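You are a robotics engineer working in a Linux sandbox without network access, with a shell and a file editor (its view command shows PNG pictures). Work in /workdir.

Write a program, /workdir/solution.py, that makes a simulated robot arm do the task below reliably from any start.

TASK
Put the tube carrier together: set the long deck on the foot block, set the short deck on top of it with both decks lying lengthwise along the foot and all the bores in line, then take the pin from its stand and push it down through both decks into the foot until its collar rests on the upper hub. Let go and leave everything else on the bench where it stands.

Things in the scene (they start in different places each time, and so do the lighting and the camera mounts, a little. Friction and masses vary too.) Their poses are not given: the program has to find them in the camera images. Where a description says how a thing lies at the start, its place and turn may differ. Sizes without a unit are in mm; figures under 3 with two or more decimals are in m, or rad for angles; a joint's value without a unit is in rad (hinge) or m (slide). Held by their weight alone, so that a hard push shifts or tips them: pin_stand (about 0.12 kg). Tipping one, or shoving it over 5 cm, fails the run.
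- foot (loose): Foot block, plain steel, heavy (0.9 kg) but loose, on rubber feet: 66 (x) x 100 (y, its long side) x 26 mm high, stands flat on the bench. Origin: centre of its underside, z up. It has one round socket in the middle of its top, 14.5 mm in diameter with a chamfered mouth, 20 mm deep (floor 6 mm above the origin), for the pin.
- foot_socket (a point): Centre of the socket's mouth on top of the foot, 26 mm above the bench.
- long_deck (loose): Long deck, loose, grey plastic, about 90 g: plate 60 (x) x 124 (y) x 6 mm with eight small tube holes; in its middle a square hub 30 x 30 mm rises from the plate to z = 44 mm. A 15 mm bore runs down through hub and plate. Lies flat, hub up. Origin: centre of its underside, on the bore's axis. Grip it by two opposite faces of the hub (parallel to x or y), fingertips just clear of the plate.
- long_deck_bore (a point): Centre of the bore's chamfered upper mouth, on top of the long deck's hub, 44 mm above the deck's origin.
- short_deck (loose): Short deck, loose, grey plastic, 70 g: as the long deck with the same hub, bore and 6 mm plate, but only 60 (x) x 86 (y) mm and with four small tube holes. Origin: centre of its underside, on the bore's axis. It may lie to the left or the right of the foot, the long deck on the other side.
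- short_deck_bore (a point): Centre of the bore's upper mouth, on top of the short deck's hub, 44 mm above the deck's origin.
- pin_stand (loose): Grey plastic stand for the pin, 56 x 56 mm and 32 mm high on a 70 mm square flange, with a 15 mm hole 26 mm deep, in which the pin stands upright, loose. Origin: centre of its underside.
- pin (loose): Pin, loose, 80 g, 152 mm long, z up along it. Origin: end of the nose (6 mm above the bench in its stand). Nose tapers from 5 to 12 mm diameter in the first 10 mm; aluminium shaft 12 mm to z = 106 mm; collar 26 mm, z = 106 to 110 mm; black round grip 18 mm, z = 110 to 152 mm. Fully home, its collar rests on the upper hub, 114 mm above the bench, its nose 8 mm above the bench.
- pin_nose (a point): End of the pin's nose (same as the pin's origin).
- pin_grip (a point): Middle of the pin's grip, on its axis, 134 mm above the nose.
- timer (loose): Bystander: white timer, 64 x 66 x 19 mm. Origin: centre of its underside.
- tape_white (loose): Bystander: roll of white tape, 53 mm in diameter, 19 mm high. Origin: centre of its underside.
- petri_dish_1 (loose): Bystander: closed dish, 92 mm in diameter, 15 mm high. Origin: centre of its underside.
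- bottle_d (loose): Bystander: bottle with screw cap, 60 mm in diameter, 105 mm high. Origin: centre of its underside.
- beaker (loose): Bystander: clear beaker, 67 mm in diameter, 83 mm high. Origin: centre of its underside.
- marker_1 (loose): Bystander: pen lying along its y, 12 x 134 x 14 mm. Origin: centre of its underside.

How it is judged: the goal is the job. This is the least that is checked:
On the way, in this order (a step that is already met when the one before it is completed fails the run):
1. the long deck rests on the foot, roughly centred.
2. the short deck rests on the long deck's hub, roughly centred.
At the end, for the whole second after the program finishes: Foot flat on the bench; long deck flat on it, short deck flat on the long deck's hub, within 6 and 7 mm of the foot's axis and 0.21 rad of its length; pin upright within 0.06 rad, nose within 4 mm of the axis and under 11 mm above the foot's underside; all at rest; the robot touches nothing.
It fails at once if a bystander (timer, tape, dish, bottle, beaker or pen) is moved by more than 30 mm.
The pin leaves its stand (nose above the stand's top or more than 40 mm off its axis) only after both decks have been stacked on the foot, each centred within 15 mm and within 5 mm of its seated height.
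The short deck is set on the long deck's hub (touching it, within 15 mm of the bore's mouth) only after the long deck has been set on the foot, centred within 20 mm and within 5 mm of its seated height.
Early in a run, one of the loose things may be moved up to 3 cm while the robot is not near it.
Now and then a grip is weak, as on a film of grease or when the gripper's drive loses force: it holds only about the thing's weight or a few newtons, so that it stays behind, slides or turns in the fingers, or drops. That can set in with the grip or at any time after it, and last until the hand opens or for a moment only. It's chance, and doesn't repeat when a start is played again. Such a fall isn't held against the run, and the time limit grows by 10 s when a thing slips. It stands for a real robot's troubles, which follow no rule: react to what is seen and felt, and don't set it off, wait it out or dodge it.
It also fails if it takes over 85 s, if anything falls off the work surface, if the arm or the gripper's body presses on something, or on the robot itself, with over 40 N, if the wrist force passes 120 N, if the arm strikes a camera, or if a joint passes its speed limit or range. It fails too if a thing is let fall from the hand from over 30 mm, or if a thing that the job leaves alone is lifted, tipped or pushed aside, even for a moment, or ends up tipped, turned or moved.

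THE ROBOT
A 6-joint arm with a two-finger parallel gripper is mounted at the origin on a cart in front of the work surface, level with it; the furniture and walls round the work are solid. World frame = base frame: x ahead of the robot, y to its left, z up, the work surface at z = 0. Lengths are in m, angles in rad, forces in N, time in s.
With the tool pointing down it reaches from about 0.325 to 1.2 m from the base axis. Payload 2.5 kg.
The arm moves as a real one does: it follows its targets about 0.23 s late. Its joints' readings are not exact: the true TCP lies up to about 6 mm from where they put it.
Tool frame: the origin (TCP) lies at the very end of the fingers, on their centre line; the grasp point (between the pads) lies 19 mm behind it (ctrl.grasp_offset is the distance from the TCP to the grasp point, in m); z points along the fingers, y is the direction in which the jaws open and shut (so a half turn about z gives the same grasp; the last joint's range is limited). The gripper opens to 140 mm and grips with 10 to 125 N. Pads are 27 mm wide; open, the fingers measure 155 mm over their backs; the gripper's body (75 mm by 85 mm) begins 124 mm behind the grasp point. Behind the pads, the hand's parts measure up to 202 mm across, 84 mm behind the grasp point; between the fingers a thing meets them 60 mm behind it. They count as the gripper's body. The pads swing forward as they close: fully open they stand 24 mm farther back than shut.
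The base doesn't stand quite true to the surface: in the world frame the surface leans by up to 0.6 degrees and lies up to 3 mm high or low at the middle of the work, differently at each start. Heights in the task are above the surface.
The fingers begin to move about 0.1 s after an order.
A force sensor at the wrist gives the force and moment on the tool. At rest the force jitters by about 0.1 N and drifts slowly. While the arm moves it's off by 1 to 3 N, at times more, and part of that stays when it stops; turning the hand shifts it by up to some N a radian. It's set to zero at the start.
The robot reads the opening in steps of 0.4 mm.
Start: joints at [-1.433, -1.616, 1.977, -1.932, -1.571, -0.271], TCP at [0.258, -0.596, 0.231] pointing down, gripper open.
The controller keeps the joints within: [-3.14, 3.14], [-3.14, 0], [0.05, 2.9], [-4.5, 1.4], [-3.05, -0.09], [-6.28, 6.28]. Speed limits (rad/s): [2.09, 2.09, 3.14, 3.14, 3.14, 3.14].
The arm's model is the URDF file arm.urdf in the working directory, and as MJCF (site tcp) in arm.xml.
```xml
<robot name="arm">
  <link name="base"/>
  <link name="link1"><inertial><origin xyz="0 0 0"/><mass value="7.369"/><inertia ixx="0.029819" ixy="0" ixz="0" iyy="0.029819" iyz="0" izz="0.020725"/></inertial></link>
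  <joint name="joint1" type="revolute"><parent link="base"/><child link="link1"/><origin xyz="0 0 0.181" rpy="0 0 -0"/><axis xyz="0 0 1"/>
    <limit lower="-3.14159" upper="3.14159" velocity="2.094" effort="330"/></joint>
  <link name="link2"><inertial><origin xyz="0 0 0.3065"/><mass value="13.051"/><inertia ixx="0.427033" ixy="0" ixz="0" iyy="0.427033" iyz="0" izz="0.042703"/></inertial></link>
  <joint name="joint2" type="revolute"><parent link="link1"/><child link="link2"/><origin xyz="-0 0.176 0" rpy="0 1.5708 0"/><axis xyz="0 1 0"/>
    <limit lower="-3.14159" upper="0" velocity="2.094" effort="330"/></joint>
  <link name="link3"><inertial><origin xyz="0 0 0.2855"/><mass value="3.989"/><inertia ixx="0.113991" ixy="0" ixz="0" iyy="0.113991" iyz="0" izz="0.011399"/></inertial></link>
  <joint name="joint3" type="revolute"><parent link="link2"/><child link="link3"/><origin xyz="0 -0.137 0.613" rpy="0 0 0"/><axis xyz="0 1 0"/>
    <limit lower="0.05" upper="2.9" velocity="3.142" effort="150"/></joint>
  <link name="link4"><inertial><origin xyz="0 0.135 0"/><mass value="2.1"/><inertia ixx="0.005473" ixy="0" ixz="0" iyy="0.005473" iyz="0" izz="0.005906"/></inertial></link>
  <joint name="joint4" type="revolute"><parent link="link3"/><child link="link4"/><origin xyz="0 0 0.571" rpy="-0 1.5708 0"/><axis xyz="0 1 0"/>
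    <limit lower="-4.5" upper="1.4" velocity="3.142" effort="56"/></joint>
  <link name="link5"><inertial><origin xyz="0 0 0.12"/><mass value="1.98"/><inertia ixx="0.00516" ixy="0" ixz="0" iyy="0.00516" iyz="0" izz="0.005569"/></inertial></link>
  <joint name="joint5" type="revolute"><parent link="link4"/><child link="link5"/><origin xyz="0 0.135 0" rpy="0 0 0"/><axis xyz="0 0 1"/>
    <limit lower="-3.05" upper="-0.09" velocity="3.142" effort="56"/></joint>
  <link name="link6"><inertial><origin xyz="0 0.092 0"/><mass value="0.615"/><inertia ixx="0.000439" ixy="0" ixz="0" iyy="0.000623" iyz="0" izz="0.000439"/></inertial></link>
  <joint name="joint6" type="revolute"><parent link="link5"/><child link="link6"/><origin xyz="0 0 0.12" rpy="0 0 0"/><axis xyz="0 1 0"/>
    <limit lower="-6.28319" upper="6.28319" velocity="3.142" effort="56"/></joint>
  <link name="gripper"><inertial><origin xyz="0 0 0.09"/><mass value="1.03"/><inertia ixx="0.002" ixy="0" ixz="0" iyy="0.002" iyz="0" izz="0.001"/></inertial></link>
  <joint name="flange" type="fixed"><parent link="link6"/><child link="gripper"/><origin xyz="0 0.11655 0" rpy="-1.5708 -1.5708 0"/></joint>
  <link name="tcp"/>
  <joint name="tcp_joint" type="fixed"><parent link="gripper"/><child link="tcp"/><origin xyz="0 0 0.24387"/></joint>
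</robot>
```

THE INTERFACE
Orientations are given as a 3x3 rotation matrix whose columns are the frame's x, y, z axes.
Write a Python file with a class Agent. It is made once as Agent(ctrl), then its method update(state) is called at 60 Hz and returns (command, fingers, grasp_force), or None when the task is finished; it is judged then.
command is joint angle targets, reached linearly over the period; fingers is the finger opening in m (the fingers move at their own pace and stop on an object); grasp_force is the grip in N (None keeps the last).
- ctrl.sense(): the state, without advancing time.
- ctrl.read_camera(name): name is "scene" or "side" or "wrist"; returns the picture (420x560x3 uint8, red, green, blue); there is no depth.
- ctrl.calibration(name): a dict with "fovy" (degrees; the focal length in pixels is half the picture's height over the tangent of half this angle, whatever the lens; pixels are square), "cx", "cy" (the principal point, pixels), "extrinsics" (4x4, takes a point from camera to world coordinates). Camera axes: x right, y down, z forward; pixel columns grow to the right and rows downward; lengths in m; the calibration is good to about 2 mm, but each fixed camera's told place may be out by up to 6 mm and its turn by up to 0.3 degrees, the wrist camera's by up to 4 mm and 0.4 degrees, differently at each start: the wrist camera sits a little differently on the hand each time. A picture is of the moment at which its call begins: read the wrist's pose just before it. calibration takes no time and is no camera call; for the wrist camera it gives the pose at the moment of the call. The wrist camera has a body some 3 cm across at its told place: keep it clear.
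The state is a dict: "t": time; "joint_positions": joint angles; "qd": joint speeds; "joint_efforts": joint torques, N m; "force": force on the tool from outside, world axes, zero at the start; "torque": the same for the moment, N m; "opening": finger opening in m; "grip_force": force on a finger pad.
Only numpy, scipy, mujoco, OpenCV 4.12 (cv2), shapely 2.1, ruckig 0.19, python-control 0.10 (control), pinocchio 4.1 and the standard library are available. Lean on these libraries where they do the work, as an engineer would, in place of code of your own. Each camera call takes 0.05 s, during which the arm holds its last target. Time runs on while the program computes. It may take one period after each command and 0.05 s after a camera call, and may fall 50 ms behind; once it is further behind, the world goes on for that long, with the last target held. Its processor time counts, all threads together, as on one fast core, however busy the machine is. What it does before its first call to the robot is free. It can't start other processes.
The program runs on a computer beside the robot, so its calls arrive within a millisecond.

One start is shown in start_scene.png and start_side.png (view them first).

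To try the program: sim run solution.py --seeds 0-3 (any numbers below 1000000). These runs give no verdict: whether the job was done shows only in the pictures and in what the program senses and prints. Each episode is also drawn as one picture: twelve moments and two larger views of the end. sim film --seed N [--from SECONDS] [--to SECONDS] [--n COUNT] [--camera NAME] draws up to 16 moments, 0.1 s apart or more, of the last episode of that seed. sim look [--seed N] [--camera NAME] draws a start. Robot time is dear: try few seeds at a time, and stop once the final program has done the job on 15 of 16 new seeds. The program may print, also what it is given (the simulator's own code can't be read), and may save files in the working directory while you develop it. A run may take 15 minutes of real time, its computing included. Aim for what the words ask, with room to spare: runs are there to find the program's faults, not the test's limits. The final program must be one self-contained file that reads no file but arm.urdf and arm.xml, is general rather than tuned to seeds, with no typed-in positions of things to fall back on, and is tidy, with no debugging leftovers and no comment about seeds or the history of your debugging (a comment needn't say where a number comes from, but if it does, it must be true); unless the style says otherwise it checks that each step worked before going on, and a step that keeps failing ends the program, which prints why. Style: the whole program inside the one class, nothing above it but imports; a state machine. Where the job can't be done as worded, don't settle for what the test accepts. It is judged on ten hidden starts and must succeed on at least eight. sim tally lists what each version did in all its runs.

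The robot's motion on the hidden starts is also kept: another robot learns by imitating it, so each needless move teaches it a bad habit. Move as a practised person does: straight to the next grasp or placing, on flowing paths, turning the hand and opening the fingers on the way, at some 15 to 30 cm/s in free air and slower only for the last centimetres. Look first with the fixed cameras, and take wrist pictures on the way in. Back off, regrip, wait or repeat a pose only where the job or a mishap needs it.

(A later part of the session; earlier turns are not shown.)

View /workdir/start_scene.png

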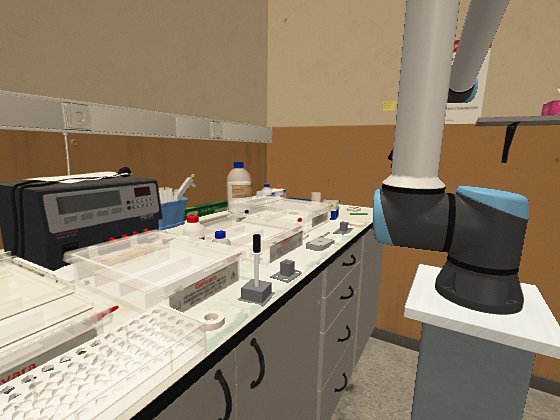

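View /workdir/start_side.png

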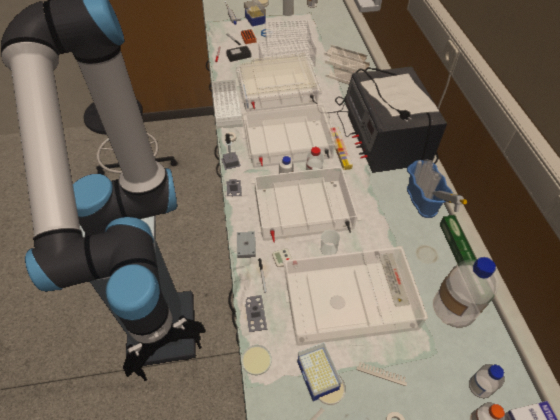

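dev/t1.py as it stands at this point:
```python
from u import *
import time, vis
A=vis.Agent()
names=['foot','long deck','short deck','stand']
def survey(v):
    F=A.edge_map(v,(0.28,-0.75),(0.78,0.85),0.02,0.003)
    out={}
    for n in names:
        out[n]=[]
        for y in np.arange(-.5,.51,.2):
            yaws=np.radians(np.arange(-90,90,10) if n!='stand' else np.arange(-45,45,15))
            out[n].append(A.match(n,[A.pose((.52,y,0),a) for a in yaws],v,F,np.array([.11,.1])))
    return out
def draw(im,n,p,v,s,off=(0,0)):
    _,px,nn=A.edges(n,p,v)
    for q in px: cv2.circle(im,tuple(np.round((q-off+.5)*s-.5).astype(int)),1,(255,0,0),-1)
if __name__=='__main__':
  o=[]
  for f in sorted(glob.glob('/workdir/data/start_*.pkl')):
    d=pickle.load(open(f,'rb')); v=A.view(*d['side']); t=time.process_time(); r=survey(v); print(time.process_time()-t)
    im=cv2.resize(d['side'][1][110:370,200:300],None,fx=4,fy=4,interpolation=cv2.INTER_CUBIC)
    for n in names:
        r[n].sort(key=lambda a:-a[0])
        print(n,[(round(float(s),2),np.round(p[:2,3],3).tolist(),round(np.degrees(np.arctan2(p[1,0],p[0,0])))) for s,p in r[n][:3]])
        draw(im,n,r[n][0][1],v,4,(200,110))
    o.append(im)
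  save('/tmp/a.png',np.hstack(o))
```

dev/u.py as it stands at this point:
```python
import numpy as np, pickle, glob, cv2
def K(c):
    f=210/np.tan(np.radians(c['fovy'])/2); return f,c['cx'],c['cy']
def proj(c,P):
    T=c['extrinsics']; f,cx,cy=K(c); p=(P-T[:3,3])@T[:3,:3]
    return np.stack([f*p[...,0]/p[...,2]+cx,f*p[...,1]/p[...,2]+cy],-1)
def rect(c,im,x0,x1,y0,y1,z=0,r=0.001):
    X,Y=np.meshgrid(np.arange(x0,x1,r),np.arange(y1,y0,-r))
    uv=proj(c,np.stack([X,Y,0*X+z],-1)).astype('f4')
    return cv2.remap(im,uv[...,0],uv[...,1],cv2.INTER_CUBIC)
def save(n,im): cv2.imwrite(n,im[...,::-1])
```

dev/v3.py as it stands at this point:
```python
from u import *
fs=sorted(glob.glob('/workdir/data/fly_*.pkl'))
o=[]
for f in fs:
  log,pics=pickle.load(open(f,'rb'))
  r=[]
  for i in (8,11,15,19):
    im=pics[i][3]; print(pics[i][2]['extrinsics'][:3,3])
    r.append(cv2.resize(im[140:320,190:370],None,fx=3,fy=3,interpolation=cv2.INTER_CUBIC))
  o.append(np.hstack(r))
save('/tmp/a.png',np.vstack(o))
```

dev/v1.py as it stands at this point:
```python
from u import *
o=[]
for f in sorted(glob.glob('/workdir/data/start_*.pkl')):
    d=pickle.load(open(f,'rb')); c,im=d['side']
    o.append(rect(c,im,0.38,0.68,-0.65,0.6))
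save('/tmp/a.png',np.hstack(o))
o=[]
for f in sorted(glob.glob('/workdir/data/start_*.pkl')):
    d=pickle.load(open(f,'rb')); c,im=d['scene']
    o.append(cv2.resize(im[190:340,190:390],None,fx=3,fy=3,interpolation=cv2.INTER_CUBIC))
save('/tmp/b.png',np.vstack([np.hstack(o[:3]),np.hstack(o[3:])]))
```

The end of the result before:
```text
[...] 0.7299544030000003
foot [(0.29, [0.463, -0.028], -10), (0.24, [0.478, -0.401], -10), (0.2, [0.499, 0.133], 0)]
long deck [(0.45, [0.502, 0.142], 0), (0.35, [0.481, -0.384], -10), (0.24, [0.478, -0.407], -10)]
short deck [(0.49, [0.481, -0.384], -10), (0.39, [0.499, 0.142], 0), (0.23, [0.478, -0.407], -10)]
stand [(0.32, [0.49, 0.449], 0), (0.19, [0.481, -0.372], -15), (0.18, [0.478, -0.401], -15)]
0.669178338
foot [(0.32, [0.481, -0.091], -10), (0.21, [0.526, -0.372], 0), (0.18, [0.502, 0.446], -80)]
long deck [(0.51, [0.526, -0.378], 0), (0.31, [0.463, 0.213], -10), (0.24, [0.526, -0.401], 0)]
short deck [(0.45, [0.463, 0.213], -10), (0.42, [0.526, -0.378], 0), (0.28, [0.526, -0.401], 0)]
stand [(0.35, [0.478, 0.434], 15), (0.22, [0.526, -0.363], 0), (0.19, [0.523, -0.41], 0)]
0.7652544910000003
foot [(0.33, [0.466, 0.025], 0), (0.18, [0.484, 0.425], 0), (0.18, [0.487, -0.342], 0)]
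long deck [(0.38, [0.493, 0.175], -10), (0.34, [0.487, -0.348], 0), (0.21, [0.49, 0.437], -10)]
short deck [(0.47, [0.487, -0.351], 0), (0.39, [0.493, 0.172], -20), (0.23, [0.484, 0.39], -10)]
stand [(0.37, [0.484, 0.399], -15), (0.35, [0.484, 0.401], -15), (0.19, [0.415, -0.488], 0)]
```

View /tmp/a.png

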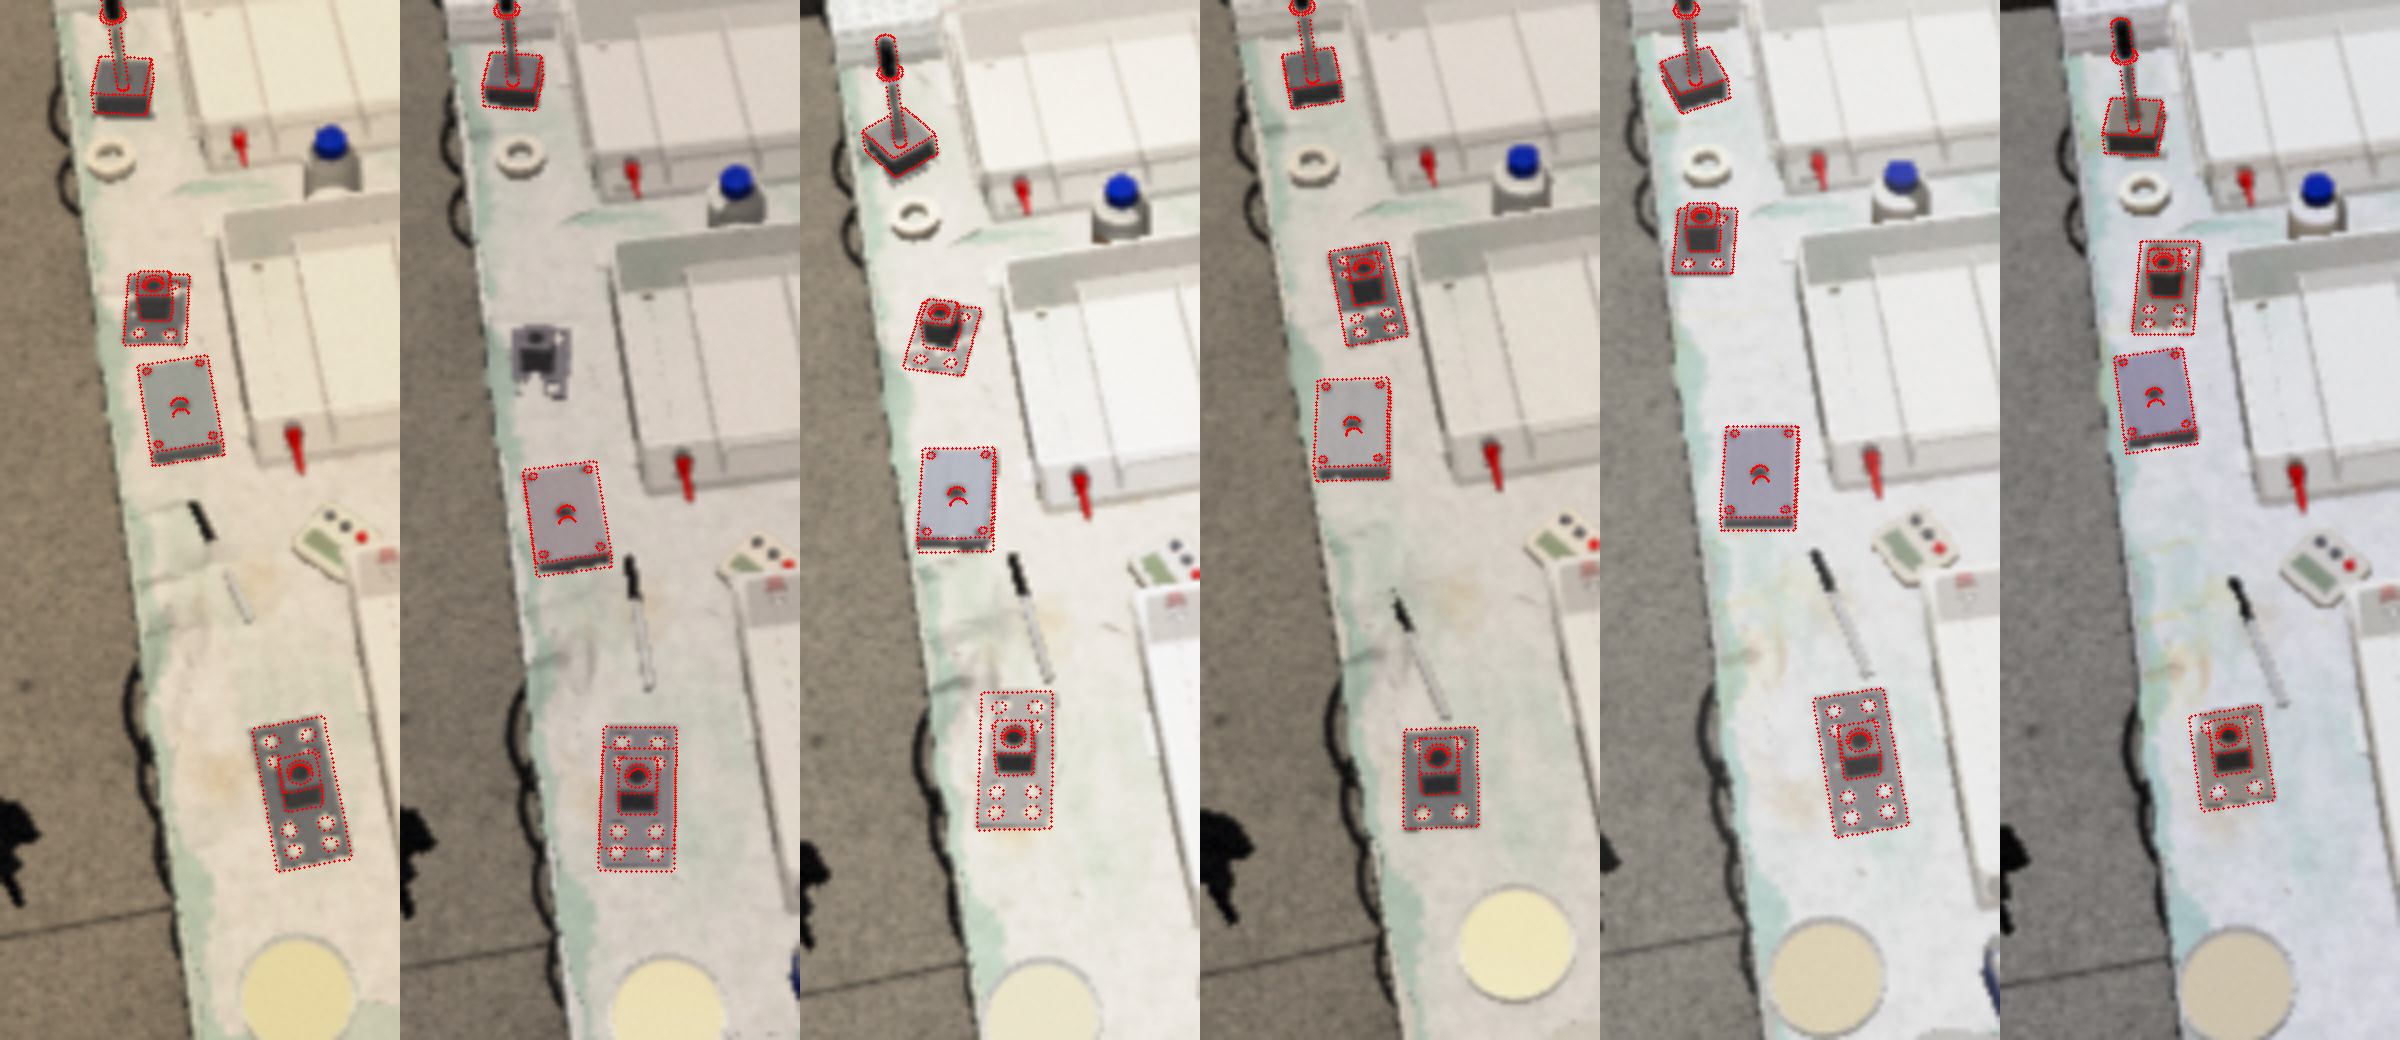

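```bash
cd /workdir; cat > dev/t2.py <<'E'
from t1 import *
import shapely
from scipy.spatial.transform import Rotation as Ro
fs=sorted(glob.glob('/workdir/data/fly_*.pkl'))
CT=np.eye(4); CT[:3,3]=[0.0689,0.0046,-0.2238]; CT[:3,:3]=[[-1.19419489e-04,-9.78575086e-01,-2.05890230e-01],[9.99998575e-01,-4.63544315e-04,1.62316396e-03],[-1.68382705e-03,-2.05889742e-01,9.78573747e-01]]
def fingers(v,tool,o):
    for s in (-1,1):
        b=-0.024*(o/0.14)**2.5
        pad=np.array([[x,s*(o/2+y),z+b] for x in(-.018,.018) for y,z in((-.004,.002),(.012,.002),(-.004,-.07),(.028,-.07))])
        link=np.array([[x,s*y,z] for x in(-.024,.024) for y,z in((o/2+.003,-.062+b),(o/2+.045,-.062+b),(.0,-.16),(.07,-.16))])
        v.hidden+= [A.shadow(v,A.apply(tool,pad)),A.shadow(v,A.apply(tool,link))]
outs=[]
for f in fs:
    log,pics=pickle.load(open(f,'rb'))
    r=survey(A.view(*pics[0][2:]))
    for n in names:
        p0=max(r[n],key=lambda a:a[0])[1]; print(n,np.round(p0[:3,3]*1e3))
        for i,(nm,st,c,im) in enumerate(pics[2:]):
            v=A.view(c,im); fingers(v,c['extrinsics']@np.linalg.inv(CT),st['opening'])
            u=A.project(v,p0[:3,3])
            if not(30<u[0]<530 and 30<u[1]<390): continue
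            t=time.process_time()
            F=A.edge_map(v,p0[:2,3]-.13,p0[:2,3]+.13,0.02,0.002)
            y0=np.arctan2(p0[1,0],p0[0,0])
            s,p=A.match(n,[A.pose(p0[:3,3],y0+a) for a in np.radians(np.arange(-15,16,5))],v,F,.04); t1=time.process_time()
            p,sh,cov=A.refine(n,p,v,[.01,.01,.008,.004,.004,.1]); t2=time.process_time()
            if cov is None: continue
            print('  ',i,np.round(u),'s %.2f sh %.2f'%(s,sh),np.round(p[:3,3]*1e3,1),np.round(np.degrees(Ro.from_matrix(p[:3,:3]).as_rotvec()),1),np.round(np.sqrt(np.diag(cov))[:3]*1e3,2),'%.0f %.0f ms'%((t1-t)*1e3,(t2-t1)*1e3))
            if (n,i) in [('foot',8),('long deck',13),('short deck',6),('stand',17),('short deck',13),('long deck',6),('stand',0),('short deck',0),('long deck',0)]:
                big=cv2.resize(im,None,fx=2,fy=2,interpolation=cv2.INTER_CUBIC); draw(big,n,p,v,2)
                for h in v.hidden: cv2.polylines(big,[(np.array(h.exterior.coords)*2).astype('i4')],1,(0,255,0))
                outs.append(big[200:700])
while len(outs)%2: outs.append(outs[0])
save('/tmp/a.png',np.vstack([np.hstack(outs[i:i+2]) for i in range(0,len(outs),2)]))
E
OMP_NUM_THREADS=1 python dev/t2.py
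```

View /tmp/a.png

```text
foot [463. -28.   0.]
   8 [124. 259.] s 0.58 sh 1.00 [467.5 -36.1   1.7] [ 0.   0.  -8.9] [1.3  3.6  6.14] 7 5 ms
   9 [251. 254.] s 0.41 sh 0.83 [469.  -39.1   7.1] [ 0.   0.  -8.9] [0.37 0.24 1.27] 9 6 ms
   10 [274. 255.] s 0.51 sh 0.87 [469.1 -38.9   7.1] [ 0.   0.  -8.9] [0.37 0.23 1.23] 7 4 ms
   11 [402. 258.] s 0.51 sh 1.00 [469.2 -38.7   5.4] [ 0.  0. -9.] [0.32 0.58 1.19] 7 4 ms
   12 [456. 258.] s 0.49 sh 0.91 [469.3 -38.6   5.2] [ 0.  0. -9.] [0.31 0.66 1.03] 7 5 ms
   13 [463. 248.] s 0.51 sh 0.87 [469.3 -38.4   5.1] [ 0.  0. -9.] [0.3  0.69 1.09] 7 5 ms
   14 [470. 217.] s 0.38 sh 0.87 [468.7 -38.4   3.6] [-0.  -0.  -8.9] [0.31 0.79 1.36] 10 5 ms
   15 [488. 217.] s 0.36 sh 0.86 [468.6 -38.5   3.2] [-0.  -0.  -8.9] [0.34 0.91 1.5 ] 7 5 ms
long deck [502. 142.   0.]
   9 [ 56. 212.] s 0.44 sh 0.73 [516.1 144.6   8.3] [ 0.  -0.   2.2] [0.3  0.8  1.35] 7 5 ms
   10 [ 79. 213.] s 0.45 sh 0.72 [516.3 144.5   8.8] [ 0.1 -0.   2.1] [0.22 0.6  1.02] 8 5 ms
   11 [207. 214.] s 0.44 sh 0.81 [516.8 145.2   8.7] [ 0.2 -0.1  2.1] [0.18 0.21 0.79] 9 6 ms
   12 [261. 214.] s 0.41 sh 0.78 [516.8 145.6   8.1] [ 0.1 -0.   2.2] [0.19 0.15 0.87] 10 7 ms
   13 [279. 206.] s 0.45 sh 0.78 [516.8 145.8   8.3] [ 0.1 -0.1  2.1] [0.18 0.12 0.86] 10 6 ms
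   14 [326. 184.] s 0.50 sh 0.85 [516.4 146.5   7.6] [ 0.1 -0.   2.1] [0.2  0.22 1.44] 23 6 ms
   15 [345. 184.] s 0.52 sh 0.86 [516.4 146.6   7.1] [ 0.1 -0.   2.1] [0.2  0.29 1.52] 9 5 ms
   16 [443. 185.] s 0.55 sh 0.85 [516.4 147.    7. ] [ 0.1 -0.   2. ] [0.23 0.76 1.75] 10 5 ms
   17 [525. 184.] s 0.61 sh 0.93 [516.4 147.2   6.3] [ 0.  -0.   2.2] [0.28 1.39 2.27] 10 6 ms
   18 [525. 184.] s 0.61 sh 0.93 [516.4 147.4   6.6] [ 0.  -0.   2.1] [0.28 1.39 2.29] 7 5 ms
short deck [ 481. -384.    0.]
   1 [ 54. 250.] s 0.64 sh 0.98 [ 482.6 -391.5    6.8] [ 0.   0.  -8.8] [1.01 1.41 2.4 ] 6 4 ms
   2 [139. 183.] s 0.57 sh 0.88 [ 483.1 -392.7    5.6] [ 0.1 -0.  -8.7] [0.19 0.67 1.71] 5 4 ms
   3 [237. 229.] s 0.52 sh 0.85 [ 483.9 -393.9    4.4] [ 0.1 -0.  -8.5] [0.42 0.19 1.55] 5 4 ms
   4 [234. 235.] s 0.52 sh 0.88 [ 484.  -394.     4.5] [ 0.  -0.  -8.6] [0.4  0.18 1.39] 5 3 ms
   5 [230. 245.] s 0.50 sh 0.86 [ 484.2 -394.2    5. ] [ 0.1 -0.  -8.6] [0.37 0.18 1.15] 5 3 ms
   6 [257. 244.] s 0.53 sh 0.89 [ 484.1 -394.1    4.8] [ 0.1 -0.  -8.6] [0.43 0.17 1.41] 5 3 ms
   7 [393. 241.] s 0.58 sh 0.99 [ 484.5 -394.     4. ] [ 0.  -0.  -8.6] [0.43 0.63 1.65] 25 4 ms
stand [490. 449.   0.]
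   14 [ 62. 195.] s 0.44 sh 0.51 [493.3 443.    1. ] [-0.   0.   1.7] [0.55 1.72 3.18] 7 4 ms
   15 [ 80. 195.] s 0.35 sh 0.46 [493.6 442.    2. ] [-0.   0.   1.6] [0.45 1.28 2.53] 7 4 ms
   16 [178. 195.] s 0.32 sh 0.47 [495.5 438.8   7.9] [0.  0.  1.8] [0.39 0.64 2.54] 7 4 ms
   17 [260. 194.] s 0.29 sh 0.49 [495.6 438.7   7.2] [-0.  -0.   2.1] [0.39 0.29 3.54] 7 4 ms
   18 [260. 194.] s 0.33 sh 0.52 [495.5 438.6   5.4] [-0.  -0.   2.1] [0.42 0.3  4.11] 24 4 ms
foot [490. -43.   0.]
   8 [139. 229.] s 0.62 sh 0.97 [489.1 -40.8   3.9] [0.  0.  0.4] [0.22 0.49 1.  ] 7 3 ms
   9 [267. 225.] s 0.60 sh 0.99 [489.6 -40.4   4.4] [-0.   0.   0.5] [0.22 0.18 0.87] 7 3 ms
   10 [291. 226.] s 0.60 sh 0.99 [489.7 -40.3   4.2] [0.  0.  0.4] [0.22 0.16 0.82] 5 3 ms
   11 [421. 228.] s 0.58 sh 0.97 [490.  -39.5   4.5] [-0.   0.   0.5] [0.21 0.42 0.9 ] 7 4 ms
   12 [476. 228.] s 0.59 sh 0.95 [490.2 -39.    4.8] [-0.   0.   0.4] [0.23 0.52 0.85] 7 5 ms
   13 [482. 219.] s 0.59 sh 0.95 [490.1 -38.9   4.8] [-0.   0.   0.4] [0.22 0.57 0.93] 6 5 ms
   14 [485. 194.] s 0.53 sh 0.93 [489.5 -39.1   3.8] [-0.   0.   0.6] [0.23 0.72 1.22] 6 4 ms
   15 [503. 194.] s 0.54 sh 0.92 [489.5 -39.    3.8] [-0.   0.   0.6] [0.26 0.84 1.4 ] 6 4 ms
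long deck [ 535. -431.    0.]
   2 [148. 114.] s 0.61 sh 0.93 [ 532.8 -427.3    3.8] [-0.1  0.1  2.9] [0.27 0.37 1.18] 11 6 ms
   3 [287. 172.] s 0.49 sh 0.89 [ 532.4 -427.9    4.5] [-0.   0.1  2.8] [0.13 0.12 0.85] 8 5 ms
   4 [287. 174.] s 0.49 sh 0.89 [ 532.4 -427.8    4.5] [-0.   0.1  2.8] [0.13 0.11 0.75] 10 6 ms
   5 [288. 178.] s 0.50 sh 0.89 [ 532.5 -427.9    4.4] [-0.1  0.1  2.8] [0.12 0.09 0.6 ] 6 4 ms
   6 [315. 178.] s 0.50 sh 0.91 [ 532.5 -427.7    4.4] [-0.   0.1  2.8] [0.12 0.11 0.62] 7 5 ms
   7 [455. 177.] s 0.50 sh 0.90 [ 524.1 -445.6    5.4] [-0.   0.1  2.8] [0.15 0.43 0.76] 7 5 ms
short deck [484.  88.   0.]
   9 [119. 232.] s 0.52 sh 0.93 [481.8  91.3   3.5] [ -0.1   0.  -12.6] [0.43 0.83 1.66] 6 3 ms
   10 [142. 233.] s 0.53 sh 0.94 [481.9  91.4   3.6] [  0.    0.  -12.7] [0.45 0.8  1.84] 5 3 ms
   11 [270. 235.] s 0.57 sh 0.89 [482.4  91.9   4.2] [ -0.    0.1 -12.8] [0.41 0.15 1.38] 8 4 ms
   12 [324. 235.] s 0.54 sh 0.93 [482.3  92.2   3.9] [ -0.    0.  -12.5] [0.38 0.19 1.42] 6 3 ms
   13 [338. 226.] s 0.55 sh 0.93 [482.2  92.3   3.7] [  0.    0.  -12.5] [0.41 0.26 1.62] 5 3 ms
   14 [372. 199.] s 0.52 sh 0.89 [482.1  92.8   4.5] [ -0.    0.  -12.6] [0.4  0.54 2.06] 6 4 ms
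   15 [390. 200.] s 0.52 sh 0.88 [481.9  92.8   3.8] [  0.    0.  -12.7] [0.41 0.65 2.07] 6 5 ms
   16 [487. 200.] s 0.54 sh 0.81 [482.   93.6   4.2] [  0.    0.  -12.8] [0.45 1.31 2.29] 9 6 ms
stand [487. 387.   0.]
   14 [116. 197.] s 0.37 sh 0.52 [485.5 391.1   2.9] [  0.    0.1 -10.6] [0.4  0.95 2.16] 12 7 ms
   15 [134. 197.] s 0.36 sh 0.51 [485.5 391.    3.2] [ -0.    0.  -10.5] [0.39 0.82 2.08] 11 7 ms
   16 [232. 198.] s 0.27 sh 0.66 [485.4 391.2   1.7] [ -0.    0.  -10.3] [0.45 0.38 2.69] 11 7 ms
   17 [313. 197.] s 0.19 sh 0.58 [485.7 390.9   4.4] [  0.    0.  -10.7] [0.44 0.29 3.02] 11 7 ms
   18 [313. 197.] s 0.20 sh 0.23 [4.874e+02 4.028e+02 2.000e-01] [  0.    0.  -10.2] [0.81 1.11 6.15] 18 7 ms
```

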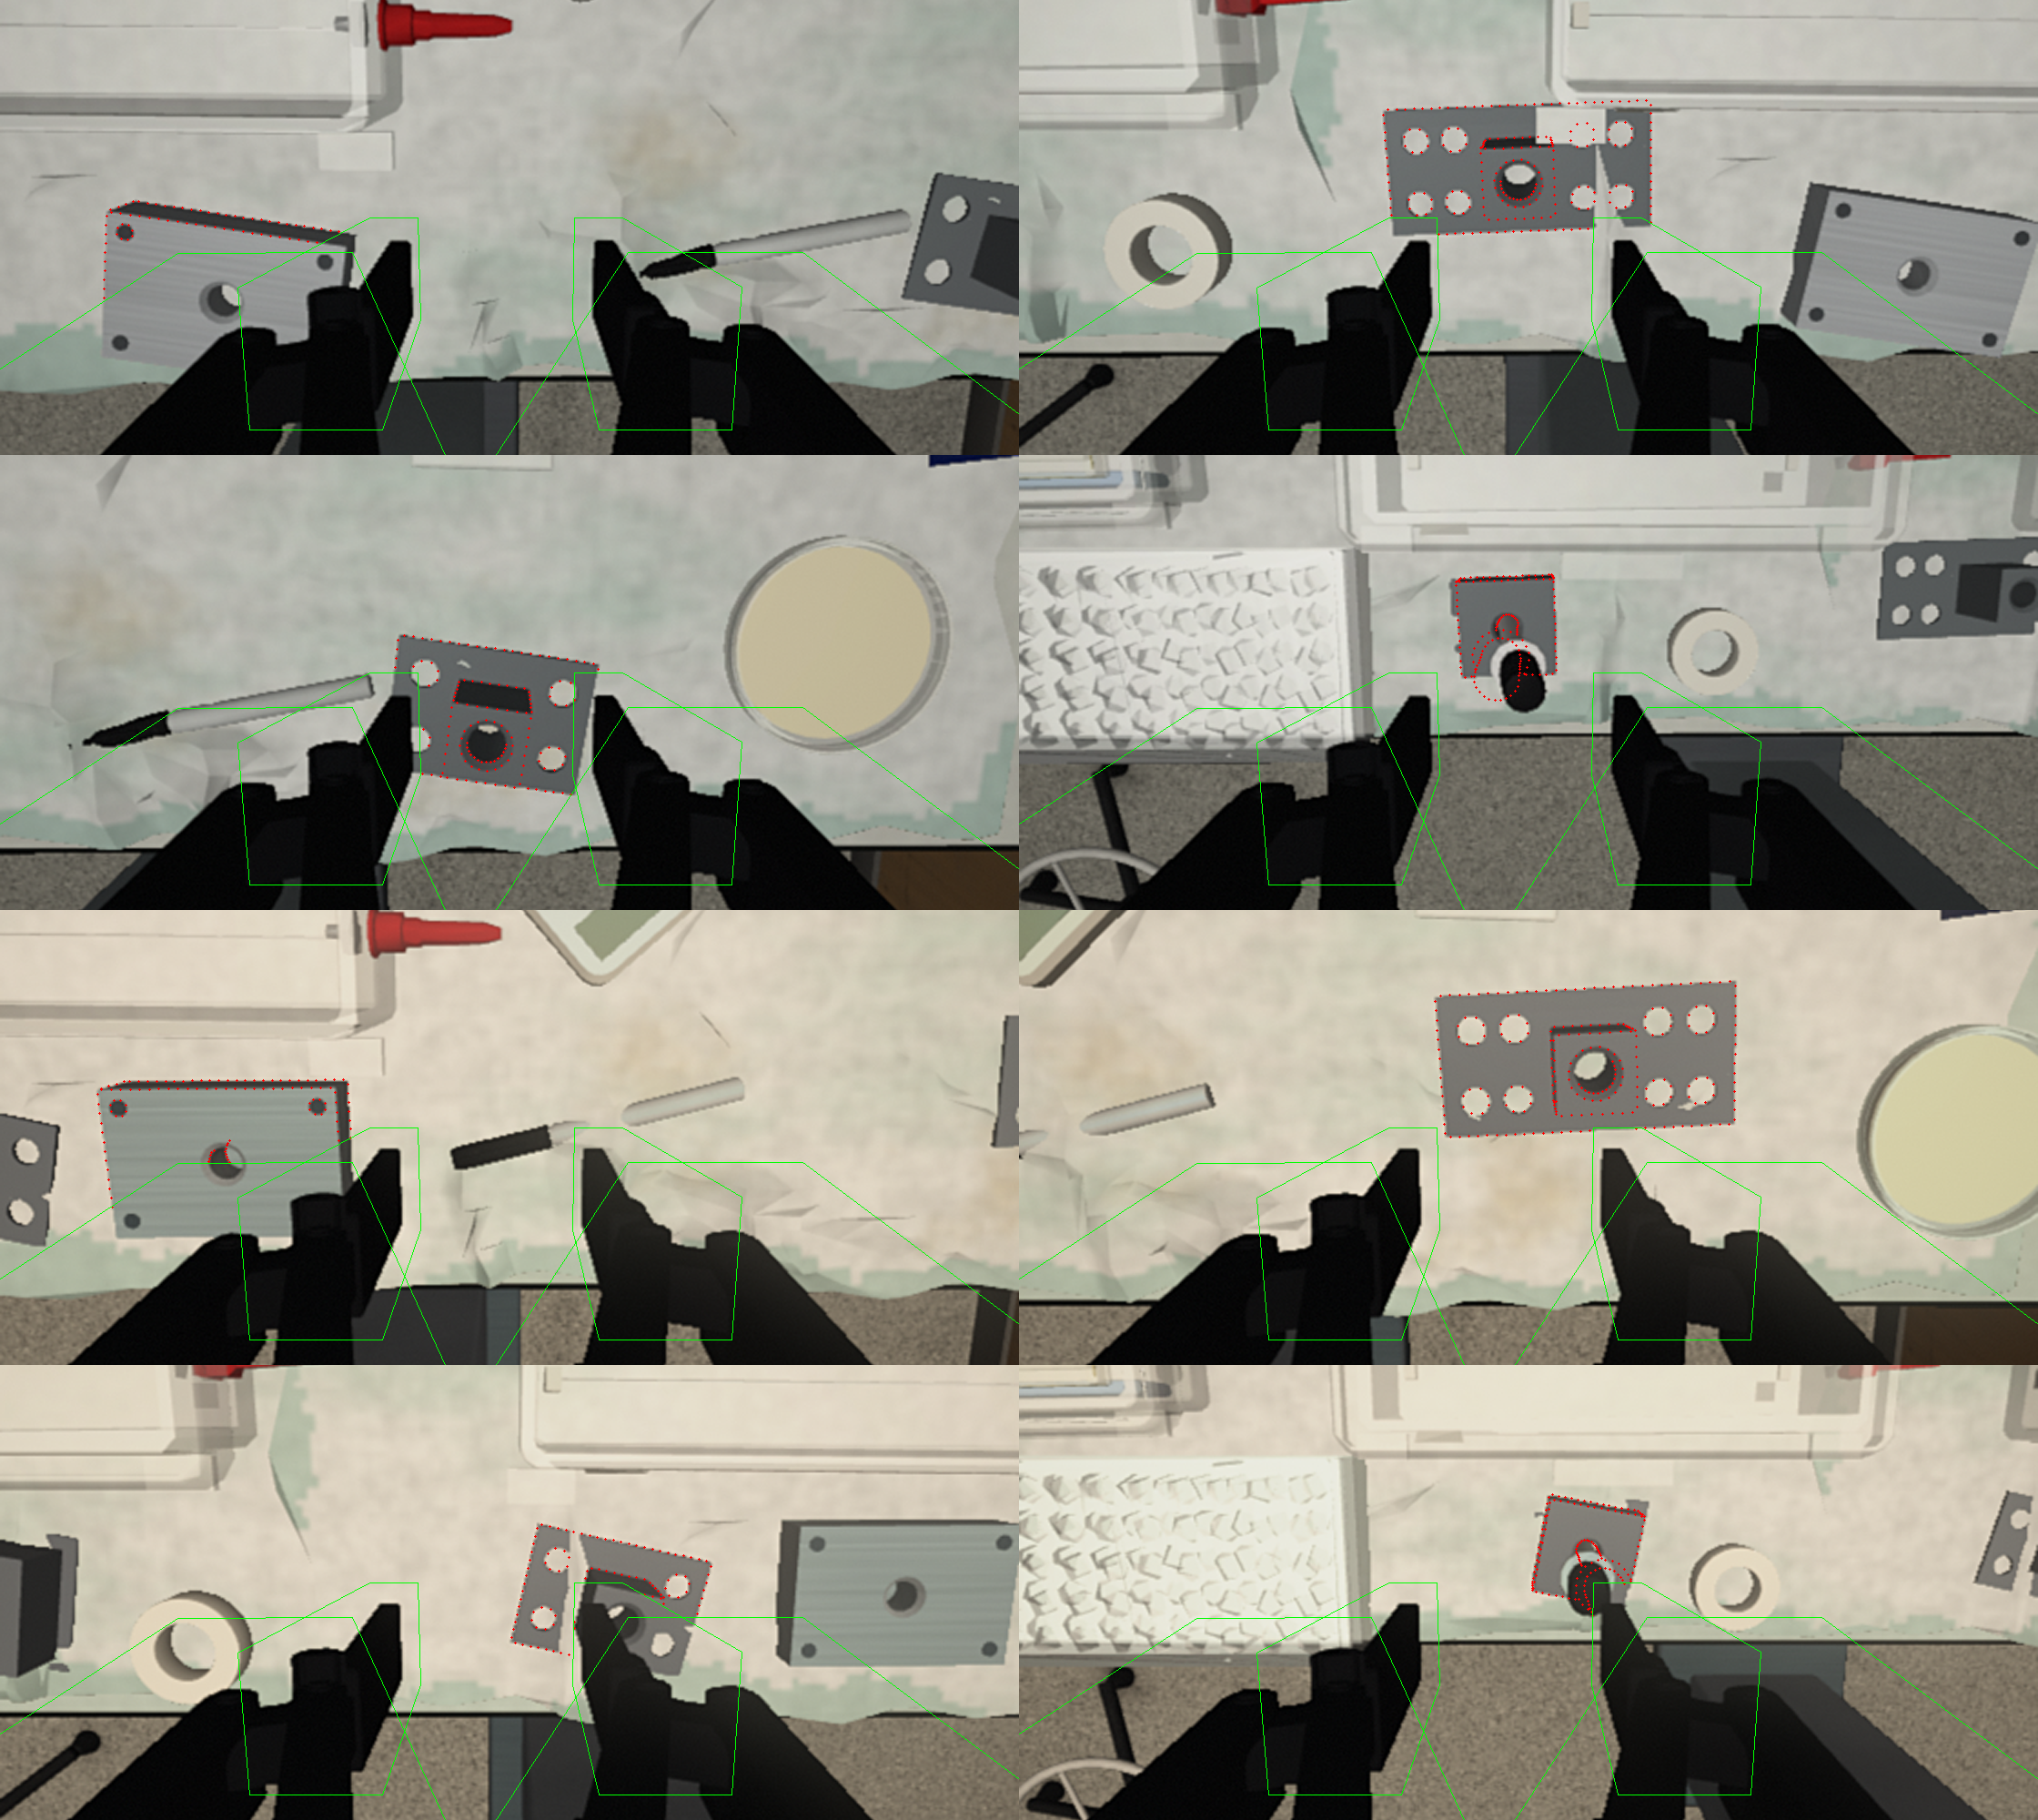

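```bash
cd /workdir; cat > dev/t3.py <<'E'
from u import *
import matplotlib; matplotlib.use('Agg'); import matplotlib.pyplot as plt
fs=sorted(glob.glob('/workdir/data/fly_*.pkl'))
CT=np.eye(4); CT[:3,3]=[0.0689,0.0046,-0.2238]; CT[:3,:3]=[[-1.19419489e-04,-9.78575086e-01,-2.05890230e-01],[9.99998575e-01,-4.63544315e-04,1.62316396e-03],[-1.68382705e-03,-2.05889742e-01,9.78573747e-01]]
pics=pickle.load(open(fs[1],'rb'))[1]
f,a=plt.subplots(2,3,figsize=(21,14))
for k,i in enumerate((2,12,20)):
    _,st,c,im=pics[i]; c=dict(c,extrinsics=CT)
    Y,Z=np.meshgrid(np.arange(-.13,.13,.0005),np.arange(.02,-.15,-.0005))
    uv=proj(c,np.stack([0*Y+.0135,Y,Z],-1)).astype('f4')
    a[0,k].imshow(cv2.remap(im,uv[...,0],uv[...,1],cv2.INTER_CUBIC),extent=[-130,130,-150,20]); a[0,k].grid(); a[0,k].set_title(st['opening'])
for k,z in enumerate((.05,.07,.09)):
    r=[rect(pics[i][2],pics[i][3],.45,.65,-.15,.25,z,.0005).astype(float) for i in (13,16)]
    a[1,k].imshow(np.clip((np.dstack([r[0][...,1],r[1][...,1],r[1][...,1]])-130)/100,0,1),extent=[450,650,-150,250]); a[1,k].set_title(z)
plt.tight_layout();plt.savefig('/tmp/a.png',dpi=90)
E
python dev/t3.py
```

View /tmp/a.png

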